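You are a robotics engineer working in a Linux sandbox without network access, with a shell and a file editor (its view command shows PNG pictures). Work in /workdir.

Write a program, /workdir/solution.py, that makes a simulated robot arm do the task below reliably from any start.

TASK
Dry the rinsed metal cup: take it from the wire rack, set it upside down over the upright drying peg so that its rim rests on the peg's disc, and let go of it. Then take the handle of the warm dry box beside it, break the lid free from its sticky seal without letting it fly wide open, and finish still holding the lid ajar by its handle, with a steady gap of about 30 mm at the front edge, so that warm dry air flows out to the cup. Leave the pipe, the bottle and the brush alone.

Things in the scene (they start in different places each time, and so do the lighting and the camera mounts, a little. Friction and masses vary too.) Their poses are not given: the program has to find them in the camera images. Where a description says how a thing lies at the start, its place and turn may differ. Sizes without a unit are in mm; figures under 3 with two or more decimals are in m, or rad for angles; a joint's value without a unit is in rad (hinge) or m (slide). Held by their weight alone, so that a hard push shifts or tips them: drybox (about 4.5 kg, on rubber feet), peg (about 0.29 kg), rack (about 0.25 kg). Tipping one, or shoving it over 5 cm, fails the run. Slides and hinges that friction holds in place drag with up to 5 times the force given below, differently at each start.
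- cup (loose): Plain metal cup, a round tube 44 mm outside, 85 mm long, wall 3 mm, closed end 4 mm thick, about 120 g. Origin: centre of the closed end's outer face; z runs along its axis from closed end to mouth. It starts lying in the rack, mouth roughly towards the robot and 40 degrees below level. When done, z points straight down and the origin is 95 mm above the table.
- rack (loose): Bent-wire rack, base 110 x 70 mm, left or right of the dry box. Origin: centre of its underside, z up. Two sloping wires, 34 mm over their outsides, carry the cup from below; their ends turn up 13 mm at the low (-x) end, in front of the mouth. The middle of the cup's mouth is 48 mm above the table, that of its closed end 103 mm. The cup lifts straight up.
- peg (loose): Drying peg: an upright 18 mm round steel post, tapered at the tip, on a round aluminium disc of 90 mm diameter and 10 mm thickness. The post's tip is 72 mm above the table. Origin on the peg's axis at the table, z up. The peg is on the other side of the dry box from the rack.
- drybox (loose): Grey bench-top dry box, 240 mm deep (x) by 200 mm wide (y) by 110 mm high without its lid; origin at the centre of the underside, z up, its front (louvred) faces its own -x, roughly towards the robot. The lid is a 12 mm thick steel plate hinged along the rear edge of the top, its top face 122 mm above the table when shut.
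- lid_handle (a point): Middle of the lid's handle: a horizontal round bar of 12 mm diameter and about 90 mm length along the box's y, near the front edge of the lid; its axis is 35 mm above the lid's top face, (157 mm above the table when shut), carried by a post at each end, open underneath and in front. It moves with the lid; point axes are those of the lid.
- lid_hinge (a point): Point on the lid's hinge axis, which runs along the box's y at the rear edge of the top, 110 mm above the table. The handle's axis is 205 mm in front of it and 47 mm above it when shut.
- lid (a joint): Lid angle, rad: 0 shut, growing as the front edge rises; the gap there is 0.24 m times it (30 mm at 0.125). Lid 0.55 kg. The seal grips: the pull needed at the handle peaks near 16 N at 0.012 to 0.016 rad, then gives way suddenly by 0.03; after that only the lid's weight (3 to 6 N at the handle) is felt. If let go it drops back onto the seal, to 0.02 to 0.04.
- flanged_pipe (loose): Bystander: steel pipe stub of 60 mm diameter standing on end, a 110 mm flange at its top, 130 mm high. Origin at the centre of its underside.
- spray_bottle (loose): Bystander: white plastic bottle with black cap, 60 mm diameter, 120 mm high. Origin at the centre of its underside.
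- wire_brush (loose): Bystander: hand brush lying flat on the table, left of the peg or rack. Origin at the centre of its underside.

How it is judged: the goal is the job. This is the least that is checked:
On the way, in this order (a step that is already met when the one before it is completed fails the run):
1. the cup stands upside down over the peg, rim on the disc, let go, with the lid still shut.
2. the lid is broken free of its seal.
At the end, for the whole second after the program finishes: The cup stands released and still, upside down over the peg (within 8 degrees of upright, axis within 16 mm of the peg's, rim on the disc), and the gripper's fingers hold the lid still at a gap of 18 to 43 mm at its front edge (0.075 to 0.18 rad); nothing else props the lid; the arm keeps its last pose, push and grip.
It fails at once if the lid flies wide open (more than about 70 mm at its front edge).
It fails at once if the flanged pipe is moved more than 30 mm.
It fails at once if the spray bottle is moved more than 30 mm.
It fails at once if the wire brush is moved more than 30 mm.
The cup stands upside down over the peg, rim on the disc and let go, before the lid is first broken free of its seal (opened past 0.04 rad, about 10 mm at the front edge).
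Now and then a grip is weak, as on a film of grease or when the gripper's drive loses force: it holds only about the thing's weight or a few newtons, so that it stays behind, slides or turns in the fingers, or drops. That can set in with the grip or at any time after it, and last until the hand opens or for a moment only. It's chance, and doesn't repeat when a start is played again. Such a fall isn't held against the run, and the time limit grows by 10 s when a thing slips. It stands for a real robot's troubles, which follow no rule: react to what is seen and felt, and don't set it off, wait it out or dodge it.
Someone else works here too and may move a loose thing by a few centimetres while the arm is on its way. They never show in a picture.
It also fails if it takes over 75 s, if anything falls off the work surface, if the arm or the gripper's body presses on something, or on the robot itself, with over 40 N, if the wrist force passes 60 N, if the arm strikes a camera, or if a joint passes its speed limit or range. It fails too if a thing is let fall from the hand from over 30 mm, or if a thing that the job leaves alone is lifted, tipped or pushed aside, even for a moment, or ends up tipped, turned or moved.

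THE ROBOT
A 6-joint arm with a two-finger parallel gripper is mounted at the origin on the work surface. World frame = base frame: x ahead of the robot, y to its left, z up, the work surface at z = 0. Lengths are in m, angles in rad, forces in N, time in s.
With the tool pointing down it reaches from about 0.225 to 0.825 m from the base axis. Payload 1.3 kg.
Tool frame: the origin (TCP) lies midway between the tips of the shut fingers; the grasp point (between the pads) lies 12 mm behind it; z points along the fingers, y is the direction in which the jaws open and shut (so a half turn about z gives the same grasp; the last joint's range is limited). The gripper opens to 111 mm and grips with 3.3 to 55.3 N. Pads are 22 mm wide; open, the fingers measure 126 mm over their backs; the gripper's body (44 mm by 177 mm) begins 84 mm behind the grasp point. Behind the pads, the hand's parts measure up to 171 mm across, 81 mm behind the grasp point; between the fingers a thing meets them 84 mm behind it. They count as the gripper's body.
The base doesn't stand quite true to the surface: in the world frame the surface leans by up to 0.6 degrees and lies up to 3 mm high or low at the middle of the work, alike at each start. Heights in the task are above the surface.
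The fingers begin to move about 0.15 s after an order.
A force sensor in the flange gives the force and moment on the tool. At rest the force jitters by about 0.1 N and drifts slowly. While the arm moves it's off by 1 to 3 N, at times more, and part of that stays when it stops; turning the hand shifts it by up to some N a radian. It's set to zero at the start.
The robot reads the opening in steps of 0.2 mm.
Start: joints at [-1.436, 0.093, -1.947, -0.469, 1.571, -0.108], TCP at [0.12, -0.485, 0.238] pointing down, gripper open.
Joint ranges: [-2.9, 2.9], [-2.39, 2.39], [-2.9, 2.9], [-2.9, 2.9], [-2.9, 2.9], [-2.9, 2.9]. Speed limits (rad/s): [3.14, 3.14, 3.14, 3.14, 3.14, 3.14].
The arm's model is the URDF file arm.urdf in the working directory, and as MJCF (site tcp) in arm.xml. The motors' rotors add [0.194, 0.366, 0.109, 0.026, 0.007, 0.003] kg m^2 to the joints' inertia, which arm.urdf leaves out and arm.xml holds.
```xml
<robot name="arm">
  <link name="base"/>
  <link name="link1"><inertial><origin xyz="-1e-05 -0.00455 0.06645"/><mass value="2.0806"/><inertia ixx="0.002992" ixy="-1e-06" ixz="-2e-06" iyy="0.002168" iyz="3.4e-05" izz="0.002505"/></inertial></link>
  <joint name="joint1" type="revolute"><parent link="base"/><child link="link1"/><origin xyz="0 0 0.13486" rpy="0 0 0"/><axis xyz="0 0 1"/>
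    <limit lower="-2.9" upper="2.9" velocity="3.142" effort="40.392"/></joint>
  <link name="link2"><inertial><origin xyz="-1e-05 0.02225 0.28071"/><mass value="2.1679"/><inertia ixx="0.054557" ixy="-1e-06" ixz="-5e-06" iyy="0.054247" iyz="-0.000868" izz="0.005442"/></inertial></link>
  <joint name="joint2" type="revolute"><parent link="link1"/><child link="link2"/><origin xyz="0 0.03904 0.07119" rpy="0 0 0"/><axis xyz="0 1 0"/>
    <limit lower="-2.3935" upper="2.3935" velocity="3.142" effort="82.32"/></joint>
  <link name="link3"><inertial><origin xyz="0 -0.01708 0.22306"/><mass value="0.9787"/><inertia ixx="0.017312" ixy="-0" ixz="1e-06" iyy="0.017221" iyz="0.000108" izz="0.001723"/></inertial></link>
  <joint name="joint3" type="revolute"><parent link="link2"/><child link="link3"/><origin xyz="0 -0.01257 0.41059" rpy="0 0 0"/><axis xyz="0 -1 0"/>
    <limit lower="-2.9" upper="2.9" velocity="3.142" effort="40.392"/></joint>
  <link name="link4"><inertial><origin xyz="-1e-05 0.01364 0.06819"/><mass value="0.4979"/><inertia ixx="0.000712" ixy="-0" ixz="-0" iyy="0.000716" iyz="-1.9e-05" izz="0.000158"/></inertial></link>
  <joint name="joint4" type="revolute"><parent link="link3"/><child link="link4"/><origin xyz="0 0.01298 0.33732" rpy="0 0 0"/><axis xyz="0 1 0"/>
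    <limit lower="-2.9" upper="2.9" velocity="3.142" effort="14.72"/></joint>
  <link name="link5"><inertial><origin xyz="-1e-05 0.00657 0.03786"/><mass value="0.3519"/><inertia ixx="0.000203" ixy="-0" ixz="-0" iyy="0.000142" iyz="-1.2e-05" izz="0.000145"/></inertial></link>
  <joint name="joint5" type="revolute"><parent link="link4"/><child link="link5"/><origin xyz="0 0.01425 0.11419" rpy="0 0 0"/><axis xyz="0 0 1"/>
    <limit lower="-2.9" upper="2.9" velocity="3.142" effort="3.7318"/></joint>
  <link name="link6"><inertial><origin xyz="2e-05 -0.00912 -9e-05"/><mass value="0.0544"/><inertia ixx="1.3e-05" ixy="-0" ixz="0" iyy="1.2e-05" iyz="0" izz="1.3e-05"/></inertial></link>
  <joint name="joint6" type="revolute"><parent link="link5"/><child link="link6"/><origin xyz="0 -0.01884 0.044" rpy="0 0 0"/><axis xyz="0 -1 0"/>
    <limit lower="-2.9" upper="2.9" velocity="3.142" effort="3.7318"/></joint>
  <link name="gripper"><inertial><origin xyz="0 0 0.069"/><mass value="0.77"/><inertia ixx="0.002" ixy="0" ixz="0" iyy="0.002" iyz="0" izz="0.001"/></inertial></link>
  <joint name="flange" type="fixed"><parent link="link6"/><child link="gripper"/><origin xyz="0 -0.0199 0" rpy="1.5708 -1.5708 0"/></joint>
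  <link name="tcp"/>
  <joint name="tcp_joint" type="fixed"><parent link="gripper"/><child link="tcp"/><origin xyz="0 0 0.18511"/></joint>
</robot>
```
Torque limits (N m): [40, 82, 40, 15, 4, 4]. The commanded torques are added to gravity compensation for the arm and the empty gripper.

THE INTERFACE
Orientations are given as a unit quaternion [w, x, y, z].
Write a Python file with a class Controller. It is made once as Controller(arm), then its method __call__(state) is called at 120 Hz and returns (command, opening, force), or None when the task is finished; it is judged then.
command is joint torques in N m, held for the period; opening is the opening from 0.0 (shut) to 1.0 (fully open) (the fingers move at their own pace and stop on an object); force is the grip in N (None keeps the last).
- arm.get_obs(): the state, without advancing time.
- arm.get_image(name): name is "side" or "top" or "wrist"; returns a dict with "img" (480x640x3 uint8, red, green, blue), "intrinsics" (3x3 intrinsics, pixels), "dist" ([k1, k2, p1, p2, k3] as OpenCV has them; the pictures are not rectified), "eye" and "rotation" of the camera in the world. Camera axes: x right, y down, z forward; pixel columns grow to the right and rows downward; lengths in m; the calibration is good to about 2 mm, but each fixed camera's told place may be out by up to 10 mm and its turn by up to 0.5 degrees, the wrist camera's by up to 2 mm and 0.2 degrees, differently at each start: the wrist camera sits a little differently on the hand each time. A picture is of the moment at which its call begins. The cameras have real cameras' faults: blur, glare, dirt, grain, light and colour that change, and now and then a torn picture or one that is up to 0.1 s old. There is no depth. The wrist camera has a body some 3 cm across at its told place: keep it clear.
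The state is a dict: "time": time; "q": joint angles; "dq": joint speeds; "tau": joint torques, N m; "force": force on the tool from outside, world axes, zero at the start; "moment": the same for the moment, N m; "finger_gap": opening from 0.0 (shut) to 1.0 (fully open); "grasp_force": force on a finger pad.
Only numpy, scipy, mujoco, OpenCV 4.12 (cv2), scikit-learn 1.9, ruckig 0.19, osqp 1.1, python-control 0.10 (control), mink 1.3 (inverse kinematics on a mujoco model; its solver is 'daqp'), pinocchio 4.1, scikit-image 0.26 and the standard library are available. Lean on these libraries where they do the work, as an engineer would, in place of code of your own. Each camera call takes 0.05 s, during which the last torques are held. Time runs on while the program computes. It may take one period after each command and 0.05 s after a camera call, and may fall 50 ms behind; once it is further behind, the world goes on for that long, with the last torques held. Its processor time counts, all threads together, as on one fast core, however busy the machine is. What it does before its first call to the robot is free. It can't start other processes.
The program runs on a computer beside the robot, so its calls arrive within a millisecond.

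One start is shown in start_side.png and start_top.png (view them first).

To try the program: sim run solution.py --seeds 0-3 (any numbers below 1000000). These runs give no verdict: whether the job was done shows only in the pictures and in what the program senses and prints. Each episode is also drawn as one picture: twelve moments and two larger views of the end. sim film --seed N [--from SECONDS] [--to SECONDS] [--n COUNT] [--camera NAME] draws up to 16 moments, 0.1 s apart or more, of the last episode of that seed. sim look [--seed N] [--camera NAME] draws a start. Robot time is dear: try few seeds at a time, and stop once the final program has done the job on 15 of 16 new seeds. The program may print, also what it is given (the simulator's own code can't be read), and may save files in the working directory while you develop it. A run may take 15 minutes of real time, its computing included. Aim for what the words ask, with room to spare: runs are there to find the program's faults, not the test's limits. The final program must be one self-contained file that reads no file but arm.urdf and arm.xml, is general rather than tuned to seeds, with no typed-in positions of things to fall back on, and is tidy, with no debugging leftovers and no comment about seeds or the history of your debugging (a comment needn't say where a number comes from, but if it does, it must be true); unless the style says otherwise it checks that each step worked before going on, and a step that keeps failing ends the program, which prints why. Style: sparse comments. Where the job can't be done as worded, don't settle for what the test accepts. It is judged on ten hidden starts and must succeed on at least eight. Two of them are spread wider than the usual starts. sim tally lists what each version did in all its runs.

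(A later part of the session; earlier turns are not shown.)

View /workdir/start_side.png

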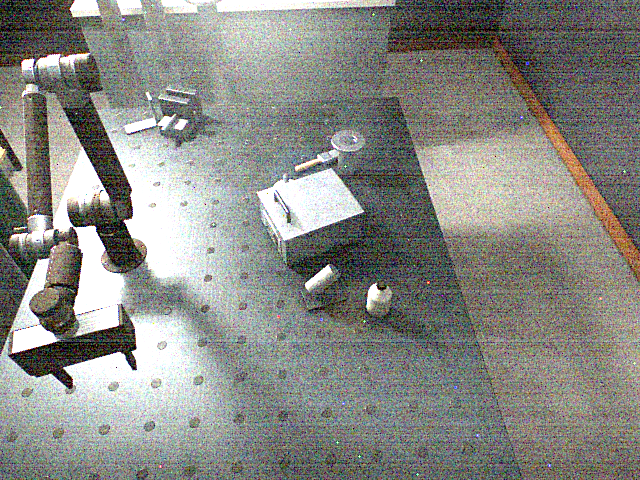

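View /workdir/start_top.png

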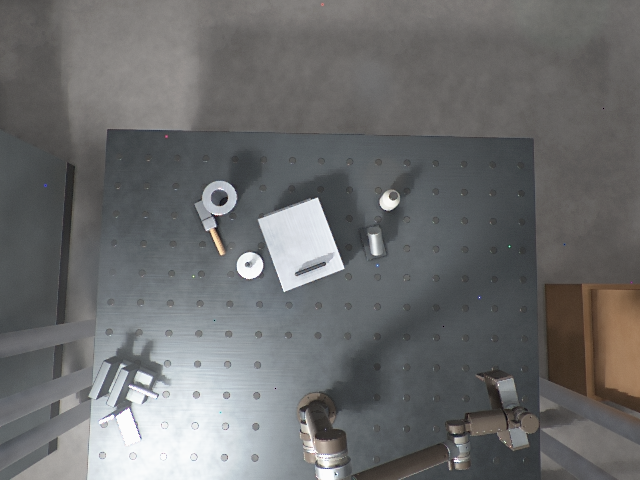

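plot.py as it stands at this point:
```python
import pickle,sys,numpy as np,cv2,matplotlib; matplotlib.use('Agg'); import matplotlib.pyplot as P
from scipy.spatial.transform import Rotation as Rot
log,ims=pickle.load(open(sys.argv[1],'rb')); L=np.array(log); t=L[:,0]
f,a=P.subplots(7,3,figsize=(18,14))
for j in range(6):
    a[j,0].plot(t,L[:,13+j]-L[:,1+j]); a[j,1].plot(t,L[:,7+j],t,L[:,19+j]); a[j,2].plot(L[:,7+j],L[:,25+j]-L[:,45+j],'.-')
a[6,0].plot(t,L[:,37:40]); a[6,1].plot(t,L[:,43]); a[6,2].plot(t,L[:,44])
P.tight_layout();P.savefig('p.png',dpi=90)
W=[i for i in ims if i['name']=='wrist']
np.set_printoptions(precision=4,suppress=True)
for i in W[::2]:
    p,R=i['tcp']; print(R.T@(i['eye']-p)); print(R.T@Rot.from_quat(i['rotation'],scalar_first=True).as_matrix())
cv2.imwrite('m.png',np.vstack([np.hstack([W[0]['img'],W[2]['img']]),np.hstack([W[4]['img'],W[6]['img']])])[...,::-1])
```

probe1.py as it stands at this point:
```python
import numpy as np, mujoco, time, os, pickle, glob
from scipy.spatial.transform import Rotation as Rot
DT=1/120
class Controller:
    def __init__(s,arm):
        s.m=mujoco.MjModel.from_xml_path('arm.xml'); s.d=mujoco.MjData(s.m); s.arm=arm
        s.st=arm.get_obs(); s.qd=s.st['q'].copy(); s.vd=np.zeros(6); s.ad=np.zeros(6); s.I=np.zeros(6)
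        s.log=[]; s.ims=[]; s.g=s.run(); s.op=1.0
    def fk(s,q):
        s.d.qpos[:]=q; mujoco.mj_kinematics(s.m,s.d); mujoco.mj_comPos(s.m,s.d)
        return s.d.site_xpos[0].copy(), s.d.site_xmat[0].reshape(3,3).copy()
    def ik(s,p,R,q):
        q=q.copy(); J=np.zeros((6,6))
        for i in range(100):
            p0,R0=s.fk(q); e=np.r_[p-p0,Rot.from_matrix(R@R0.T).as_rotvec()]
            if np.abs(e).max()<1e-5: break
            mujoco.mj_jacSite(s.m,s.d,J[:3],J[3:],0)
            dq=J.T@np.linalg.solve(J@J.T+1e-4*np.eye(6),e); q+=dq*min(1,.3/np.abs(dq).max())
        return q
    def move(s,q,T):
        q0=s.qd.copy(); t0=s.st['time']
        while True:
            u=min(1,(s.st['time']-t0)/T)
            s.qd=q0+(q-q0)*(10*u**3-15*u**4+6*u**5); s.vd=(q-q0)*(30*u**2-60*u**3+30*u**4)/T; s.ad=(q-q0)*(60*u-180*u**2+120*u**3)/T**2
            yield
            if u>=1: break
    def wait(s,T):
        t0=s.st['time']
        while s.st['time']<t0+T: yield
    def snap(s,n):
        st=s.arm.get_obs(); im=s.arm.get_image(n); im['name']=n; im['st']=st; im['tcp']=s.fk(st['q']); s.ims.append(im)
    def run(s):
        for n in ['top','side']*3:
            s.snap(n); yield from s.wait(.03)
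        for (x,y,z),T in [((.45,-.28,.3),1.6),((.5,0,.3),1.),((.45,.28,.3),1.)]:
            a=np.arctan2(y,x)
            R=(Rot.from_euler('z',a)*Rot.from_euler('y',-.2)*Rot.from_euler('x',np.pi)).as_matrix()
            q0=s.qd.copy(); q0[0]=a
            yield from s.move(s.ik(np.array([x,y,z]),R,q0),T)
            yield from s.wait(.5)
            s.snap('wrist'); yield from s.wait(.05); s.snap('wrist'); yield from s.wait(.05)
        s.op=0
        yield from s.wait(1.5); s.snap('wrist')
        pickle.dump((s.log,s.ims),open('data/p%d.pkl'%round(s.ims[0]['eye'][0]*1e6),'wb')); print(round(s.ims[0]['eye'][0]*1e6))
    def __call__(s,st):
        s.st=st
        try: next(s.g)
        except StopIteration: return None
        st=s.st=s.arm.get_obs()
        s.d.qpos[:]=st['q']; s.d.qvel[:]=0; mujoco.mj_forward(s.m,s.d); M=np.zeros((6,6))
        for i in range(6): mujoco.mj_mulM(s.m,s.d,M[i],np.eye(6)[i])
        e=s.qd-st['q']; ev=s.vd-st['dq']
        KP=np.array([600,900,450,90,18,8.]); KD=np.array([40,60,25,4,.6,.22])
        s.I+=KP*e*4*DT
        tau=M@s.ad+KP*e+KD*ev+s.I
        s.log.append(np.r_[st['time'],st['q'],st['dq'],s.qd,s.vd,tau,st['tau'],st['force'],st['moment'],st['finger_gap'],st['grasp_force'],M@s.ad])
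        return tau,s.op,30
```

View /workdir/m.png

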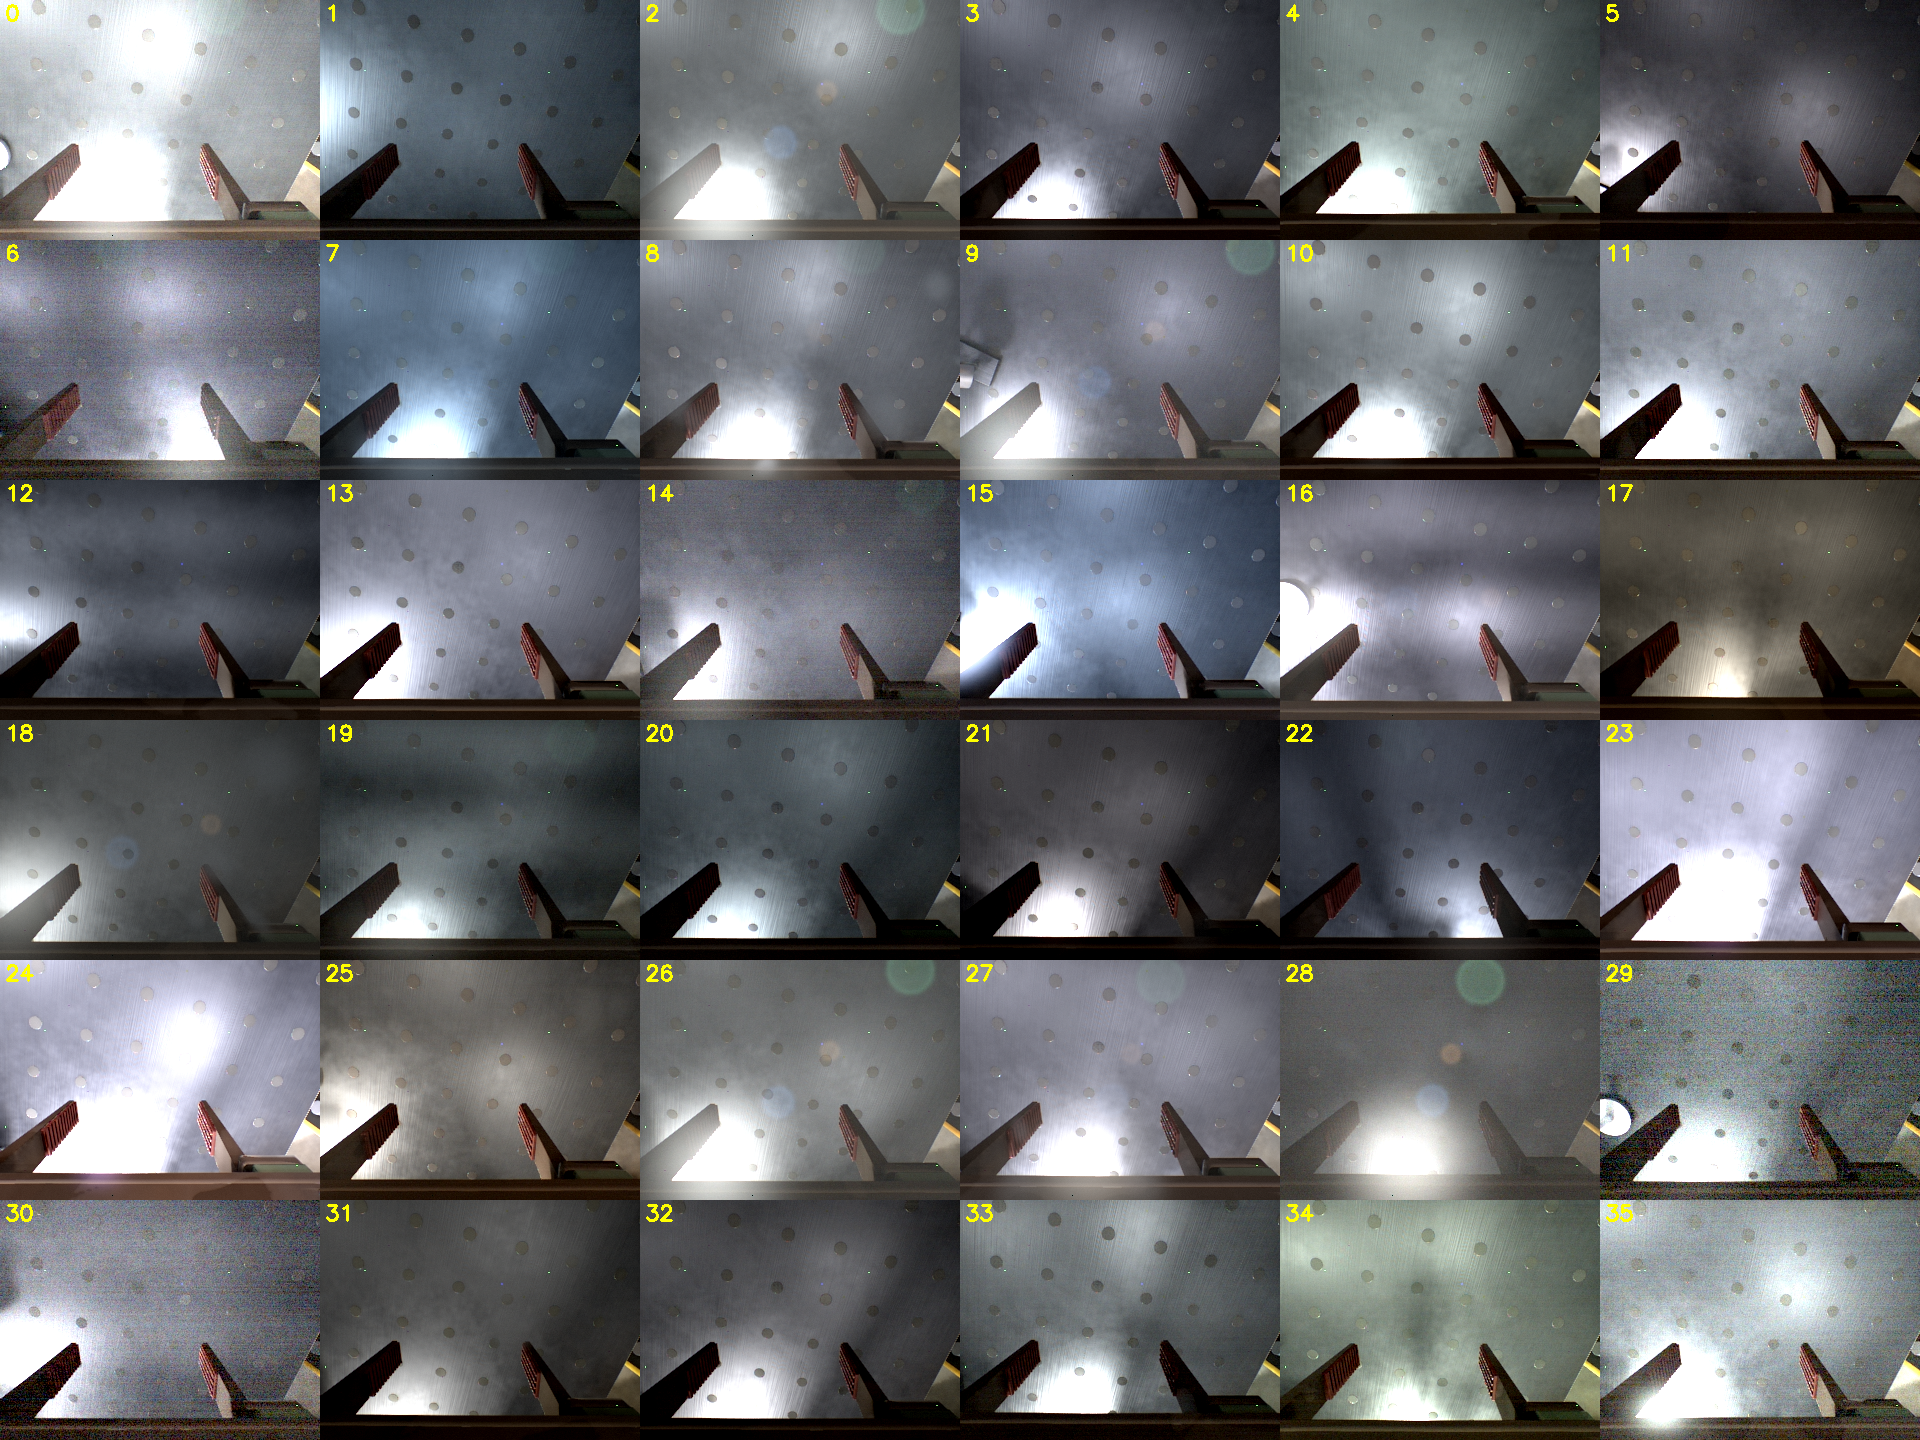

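```bash
cd /workdir; python - <<'E'
s=open('probe1.py').read()
a=s.index("        for n in ['top','side']*3"); b=s.index("        pickle.dump")
s=s[:a]+'''        s.idle=True
        for n in ['top','side']*3: s.snap(n)
        yield
        for (a,r,z),T in [((-.5,.46,.34),1.5),((0,.46,.34),.9),((.5,.46,.34),.9)]:
            R=(Rot.from_euler('z',a*.6)*Rot.from_euler('y',-.22)*Rot.from_euler('x',np.pi)).as_matrix()
            q0=s.qd.copy(); q0[0]=a
            yield from s.move(s.ik(np.array([r*np.cos(a),r*np.sin(a),z]),R,q0),T)
            yield from s.wait(.3)
            for k in range(3): s.snap('wrist')
            yield
'''+s[b:]
s=s.replace("s.I+=KP*e*4*DT","FR=np.array([1.6,5.5,3.,1.,.12,.12]); s.I+=KP*np.sign(e)*np.maximum(np.abs(e)-np.array([.3,.3,.4,.6,1.5,3])*1e-3,0)*4*DT")
s=s.replace("tau=M@s.ad+KP*e+KD*ev+s.I","tau=M@s.ad+KP*e+KD*ev+s.I+FR*np.tanh(s.vd/.01)+np.array([1.,1,1,.3,0,0])*s.vd")
s=s.replace("[600,900,450,90,18,8.]); KD=np.array([40,60,25,4,.6,.22]","[700,1400,700,150,30,14.]); KD=np.array([35,60,22,4,.8,.3]")
open('probe2.py','w').write(s)
E
sim run probe2.py --seeds 28-29; sed -i 's/W\[::2\]/W[:0]/; s/W\[2\]/W[3]/; s/W\[4\]/W[6]/' plot.py; python plot.py $(ls -t data/*.pkl | head -1)
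```

View /workdir/p.png

View /workdir/m.png

```text
seed 28: ran (6.33 s)
  peaks (forces smoothed over 0.04 s; joint_speed as a share of its limit): {'wrist_N': 4.54, 'joint_speed': 0.36}
  printed:
    435374
seed 29: ran (6.33 s)
  peaks (forces smoothed over 0.04 s; joint_speed as a share of its limit): {'wrist_N': 11.07, 'joint_speed': 0.54}
  printed:
    443241
seed 28 drawn, picture: /workdir/pics/film_5_28.png
seed 29 drawn, picture: /workdir/pics/film_5_29.png
2 run
```

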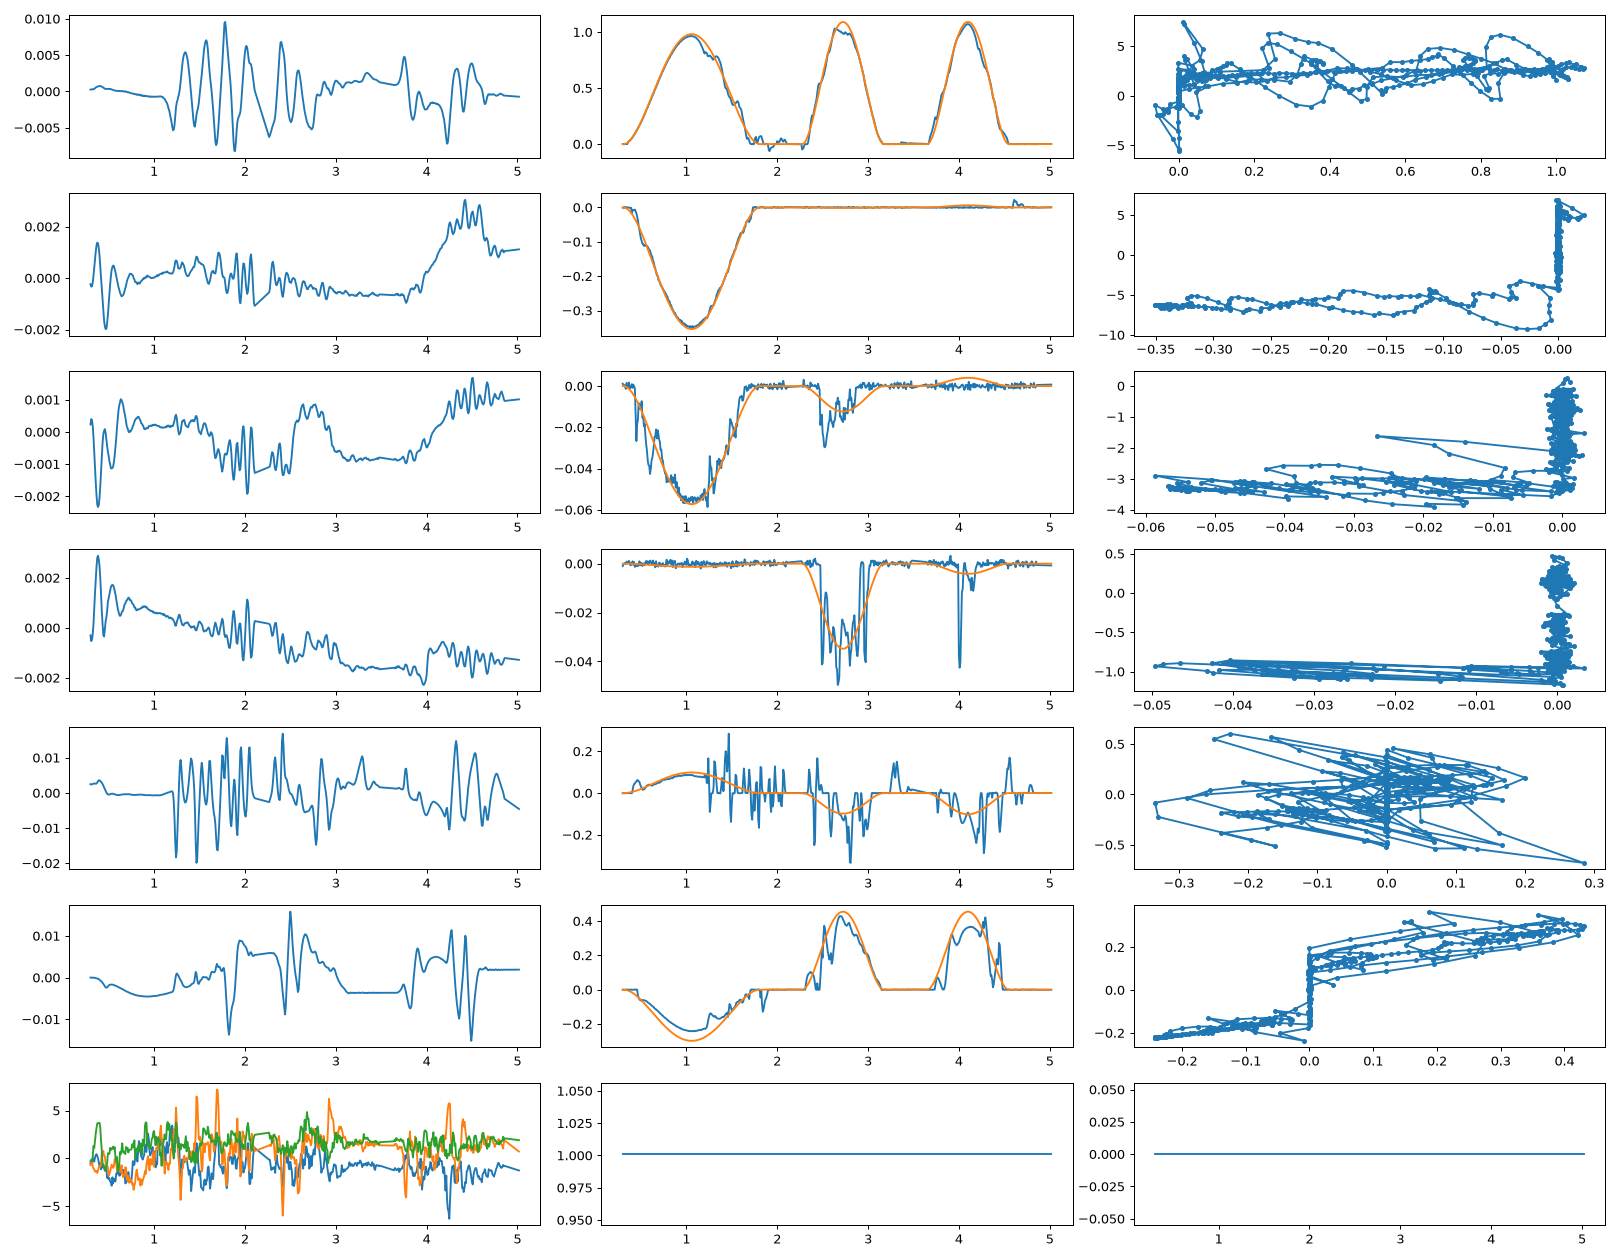

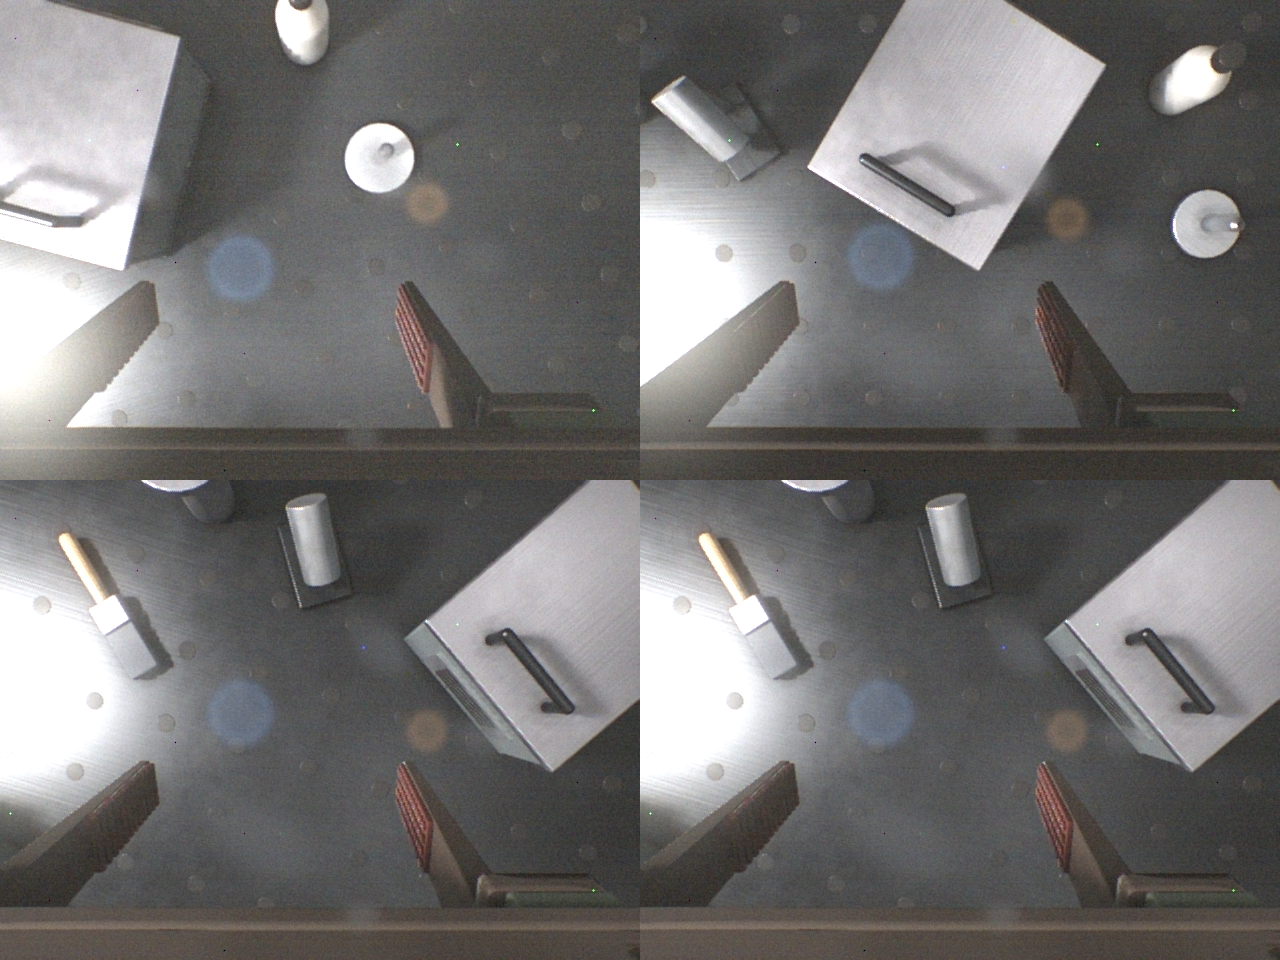

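```bash
cd /workdir; cat > ident.py <<'E'
import pickle,numpy as np,matplotlib,mujoco; matplotlib.use('Agg'); import matplotlib.pyplot as P
from scipy.integrate import cumulative_trapezoid as ct
m=mujoco.MjModel.from_xml_path('arm.xml');d=mujoco.MjData(m)
f,a=P.subplots(6,3,figsize=(20,14))
L=np.array(pickle.load(open('data/p425867.pkl','rb'))[0]);t=L[:,0]
for j in range(6): a[j,0].plot(t,L[:,1+j]-L[0,1+j]-ct(L[:,7+j],t,initial=0))
L=np.array(pickle.load(open('data/p443241.pkl','rb'))[0]);L=L[(L[:,0]>1.0)&(L[:,0]<2.1)];t=L[:,0]
G=[]
for r in L: d.qpos[:]=r[1:7];mujoco.mj_forward(m,d);G.append(d.qfrc_bias.copy())
G=np.array(G)
M=np.zeros((6,6))
for i in range(6): mujoco.mj_mulM(m,d,M[i],np.eye(6)[i])
print(M.round(4))
for j in range(6):
    a[j,1].plot(t,np.gradient(L[:,1+j],t),'.-',t,L[:,7+j],'.-',t,L[:,19+j]); a[j,2].plot(t,L[:,25+j],'.-',t,L[:,31+j]-G[:,j],'.-')
P.tight_layout();P.savefig('p.png',dpi=90)
E
python ident.py
```

View /workdir/p.png

```text
[[ 5.2070e-01 -6.8800e-02 -1.0900e-02  2.4000e-03  3.5800e-02 -1.0000e-03]
 [-6.8800e-02  1.1633e+00 -2.9030e-01  8.9900e-02 -2.6000e-03  1.0000e-04]
 [-1.0900e-02 -2.9030e-01  5.6470e-01 -1.2110e-01  2.6000e-03 -1.0000e-04]
 [ 2.4000e-03  8.9900e-02 -1.2110e-01  6.9200e-02 -9.0000e-04  1.0000e-04]
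 [ 3.5800e-02 -2.6000e-03  2.6000e-03 -9.0000e-04  1.8000e-02  0.0000e+00]
 [-1.0000e-03  1.0000e-04 -1.0000e-04  1.0000e-04  0.0000e+00  4.4000e-03]]
```

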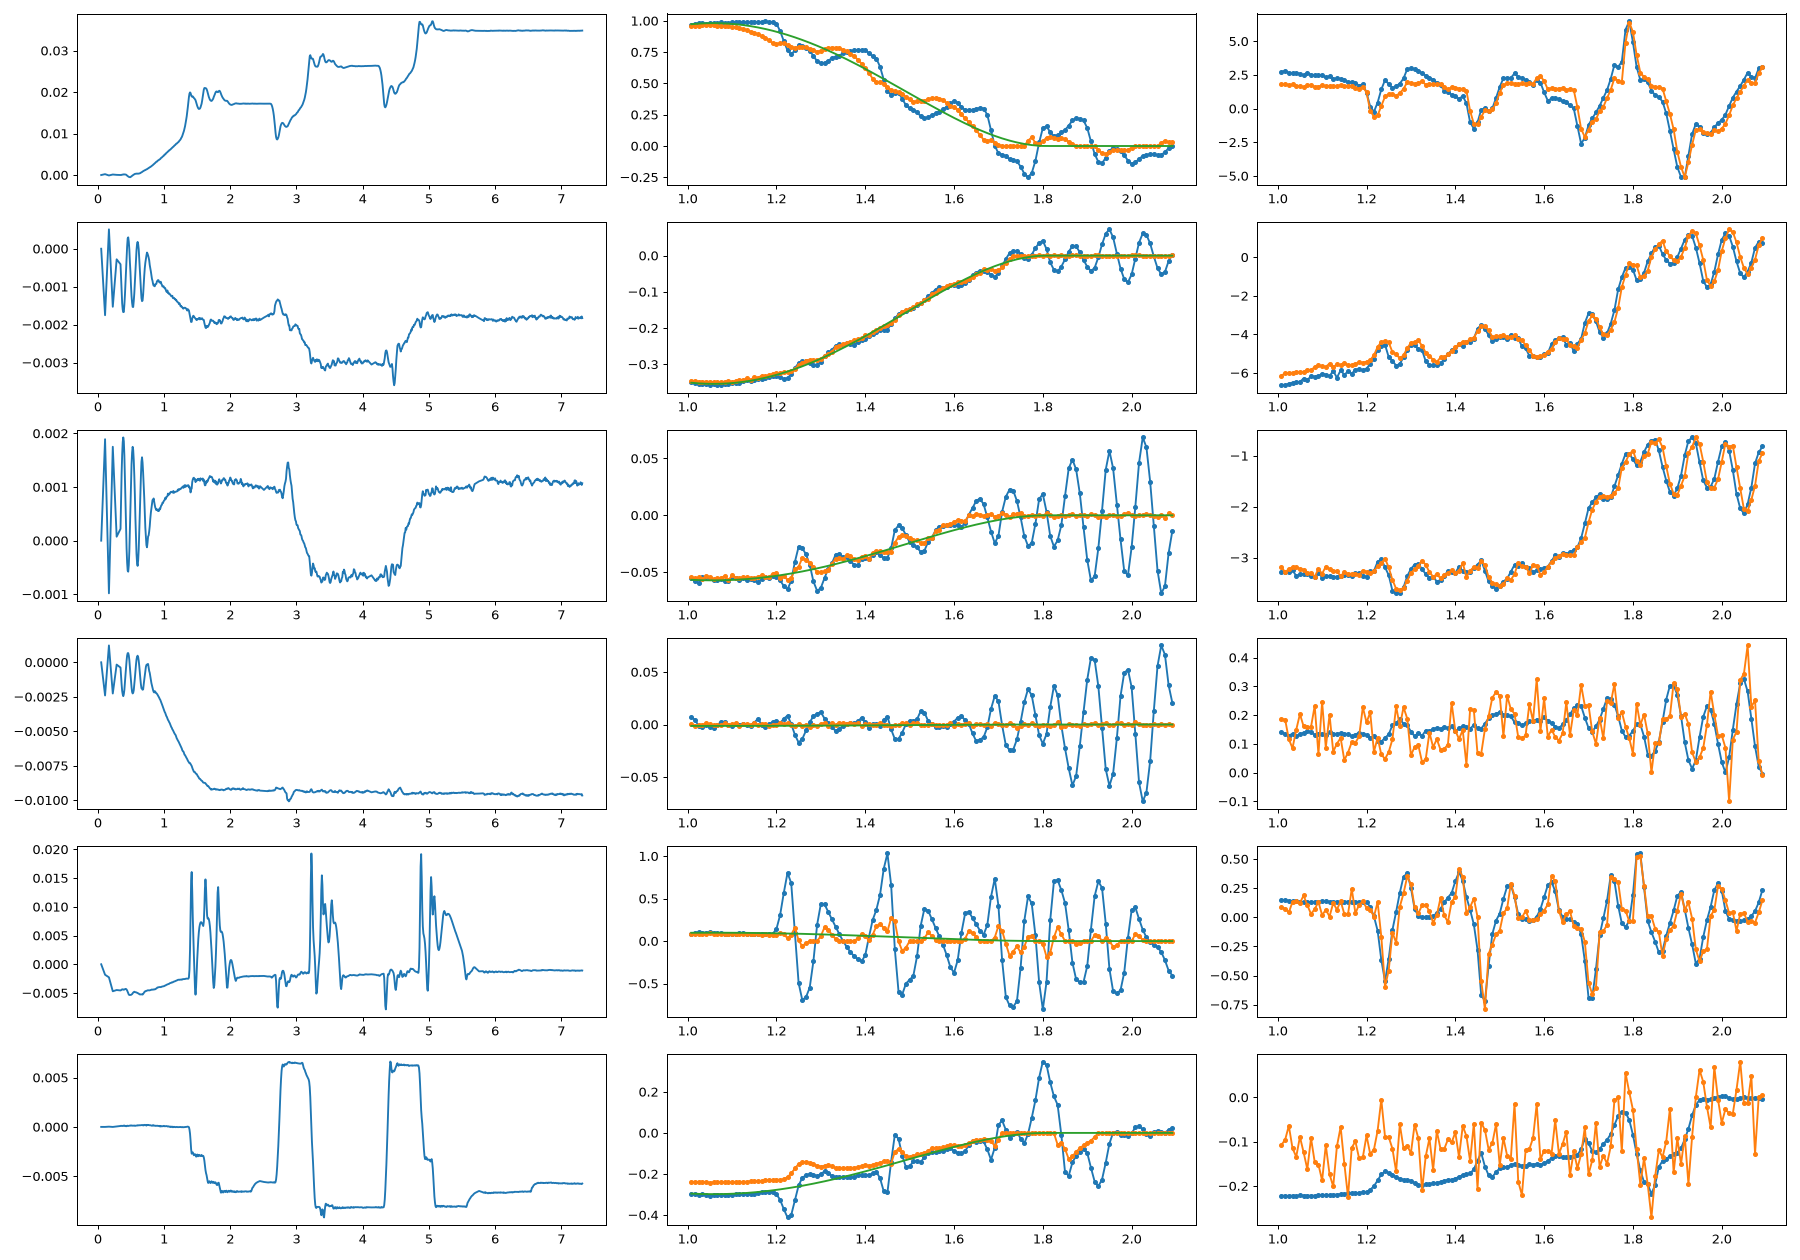

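```bash
cd /workdir; python - <<'E'
s=open('probe2.py').read()
s=s.replace("[((-.5,.46,.34),1.5),((0,.46,.34),.9),((.5,.46,.34),.9)]","[((-.45,.52,.37),1.7),((0,.50,.37),1.1),((.45,.54,.37),1.1)]")
s=s.replace("s.log=[];","s.log=[]; s.th=s.qd.copy(); s.tp=0;")
s=s.replace("e=s.qd-st['q']; ev=s.vd-st['dq']","dt=min(st['time']-s.tp,.05); s.tp=st['time']; v=st['dq']/np.array([.975,.985,.975,.93,.88,.8]); s.th+=v*min(dt,2*DT); s.th+=(st['q']-s.th)*5*dt; e=s.qd-s.th; ev=s.vd-v")
s=s.replace("[700,1400,700,150,30,14.]); KD=np.array([35,60,22,4,.8,.3]","[500,1400,700,150,25,12.]); KD=np.array([22,45,15,3.2,.6,.25]").replace("[1.,1,1,.3,0,0]","[1.,1,1,.3,.2,.25]").replace("[.3,.3,.4,.6,1.5,3]","[.8,.3,.4,.6,2,3]")
open('probe2.py','w').write(s)
E
sim run probe2.py --seeds 29; sim run probe2.py --seeds 23-24; ls -t data
```

```bash
cd /workdir; python plot.py data/p443241.pkl
```

View /workdir/p.png

View /workdir/m.png

```text
seed 29: ran (6.91 s)
  peaks (forces smoothed over 0.04 s; joint_speed as a share of its limit): {'wrist_N': 3.0, 'joint_speed': 0.3}
  printed:
    443241
seed 29 drawn, picture: /workdir/pics/film_6_29.png
1 run
seed 23: ran (6.91 s)
  peaks (forces smoothed over 0.04 s; joint_speed as a share of its limit): {'wrist_N': 3.0, 'joint_speed': 0.3}
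  printed:
    427972
seed 24: ran (6.91 s)
  peaks (forces smoothed over 0.04 s; joint_speed as a share of its limit): {'wrist_N': 3.0, 'joint_speed': 0.3}
  printed:
    425732
seed 23 drawn, picture: /workdir/pics/film_8_23.png
seed 24 drawn, picture: /workdir/pics/film_8_24.png
2 run
p425732.pkl
p427972.pkl
p443241.pkl
p435374.pkl
p425867.pkl
```

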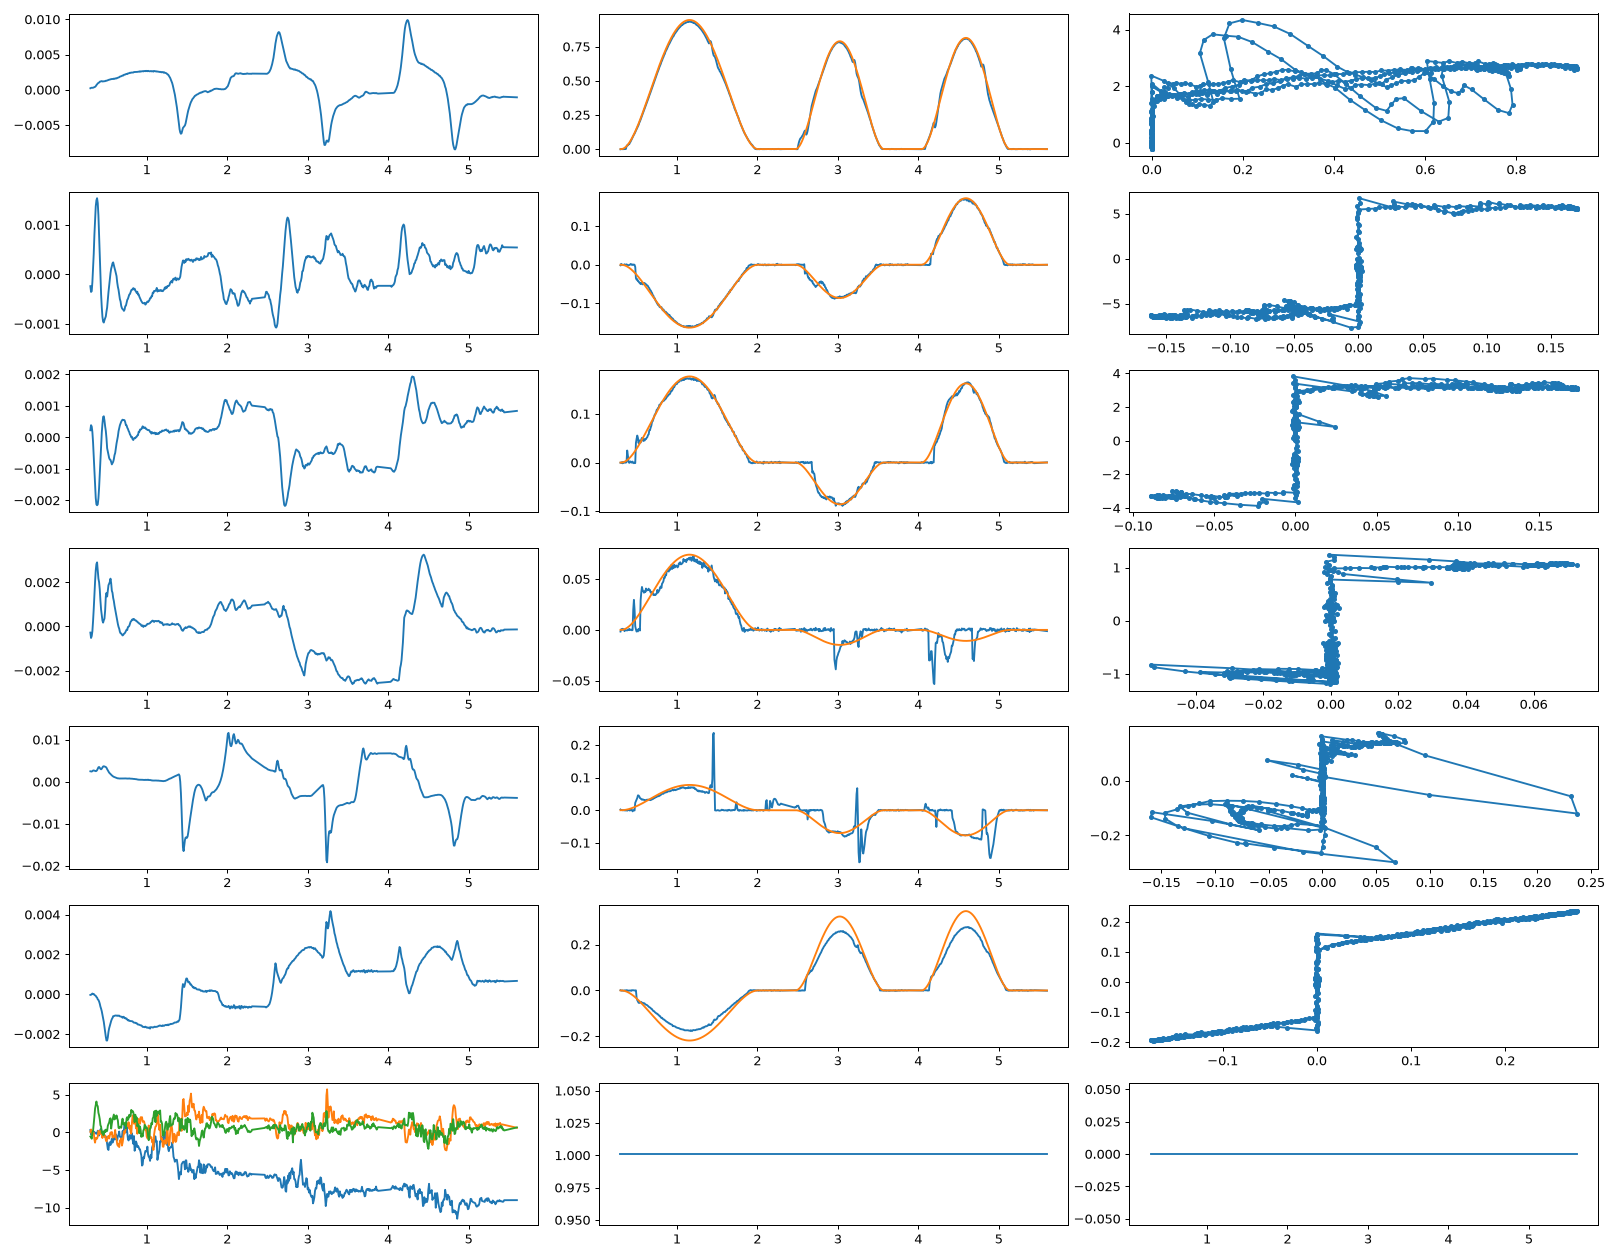

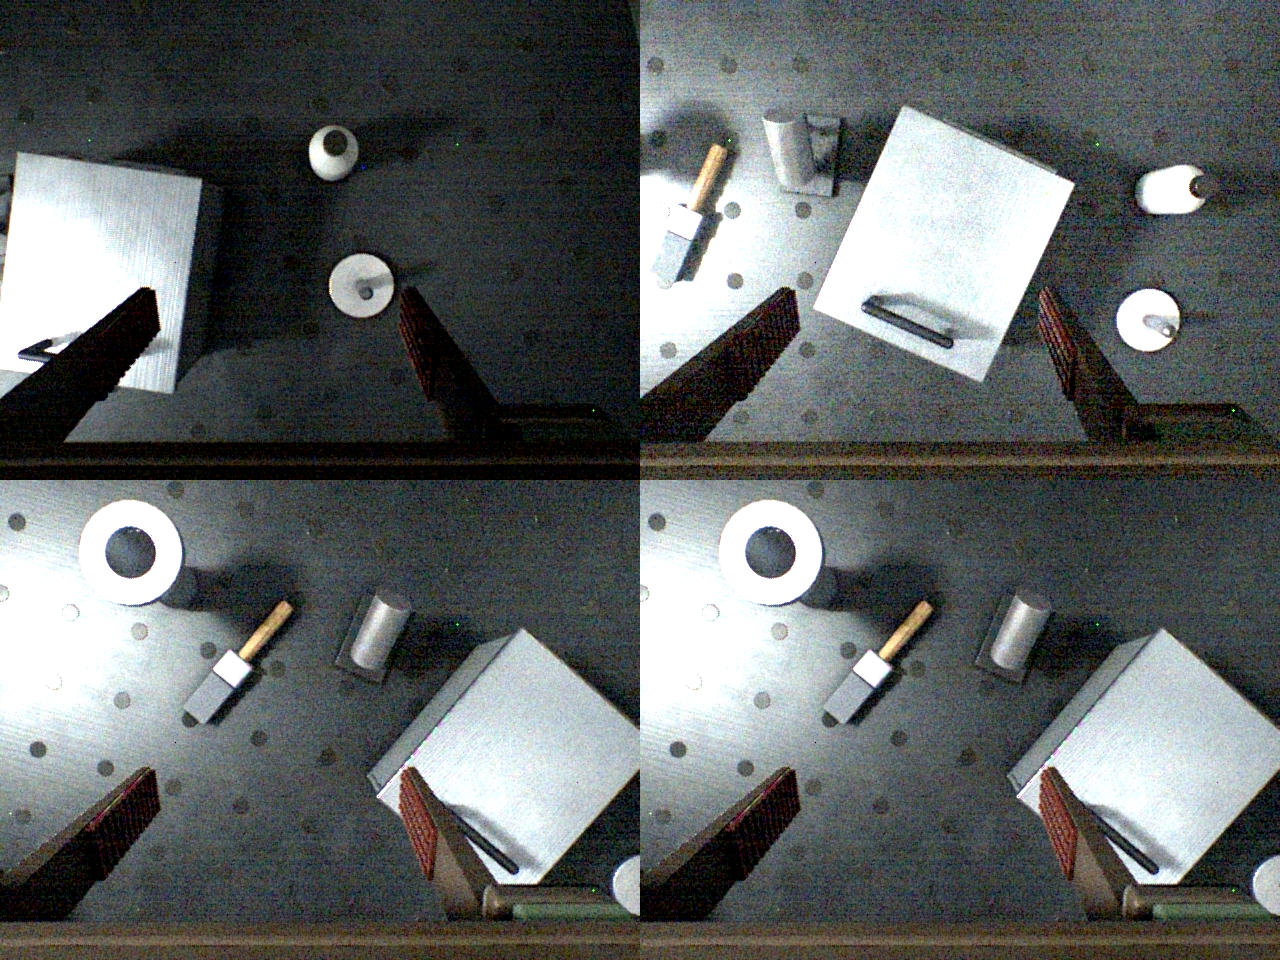

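```bash
cd /workdir; sed -i 's/(-.45,.52,.37)/(-.45,.48,.37)/; s/(0,.50,.37)/(0,.47,.37)/; s/(.45,.54,.37)/(.45,.51,.37)/' probe2.py; sim run probe2.py --seeds 2,6,9,11,12,15,16,18 | grep -v -e peaks -e drawn -e printed; rm data/p425867.pkl; python -c "
import pickle,glob,cv2,numpy as np
rows=[]
for f in sorted(glob.glob('data/p*.pkl')):
    W=[i for i in pickle.load(open(f,'rb'))[1] if i['name']=='wrist']
    rows.append(np.hstack([cv2.resize(W[k]['img'],None,fx=.5,fy=.5,interpolation=cv2.INTER_AREA) for k in (0,3,6)]))
if len(rows)%2: rows.append(rows[0]*0)
cv2.imwrite('m.png',np.vstack([np.hstack(rows[i:i+2]) for i in range(0,len(rows),2)])[...,::-1])"
```

View /workdir/m.png

```text
seed 2: ran (6.91 s)
    418621
seed 6: ran (6.91 s)
    440975
seed 9: ran (6.91 s)
    418630
seed 11: ran (6.91 s)
    410566
seed 12: ran (6.91 s)
    423083
seed 15: ran (6.91 s)
    415362
seed 16: ran (6.91 s)
    413685
seed 18: ran (6.91 s)
    427439
8 run
```

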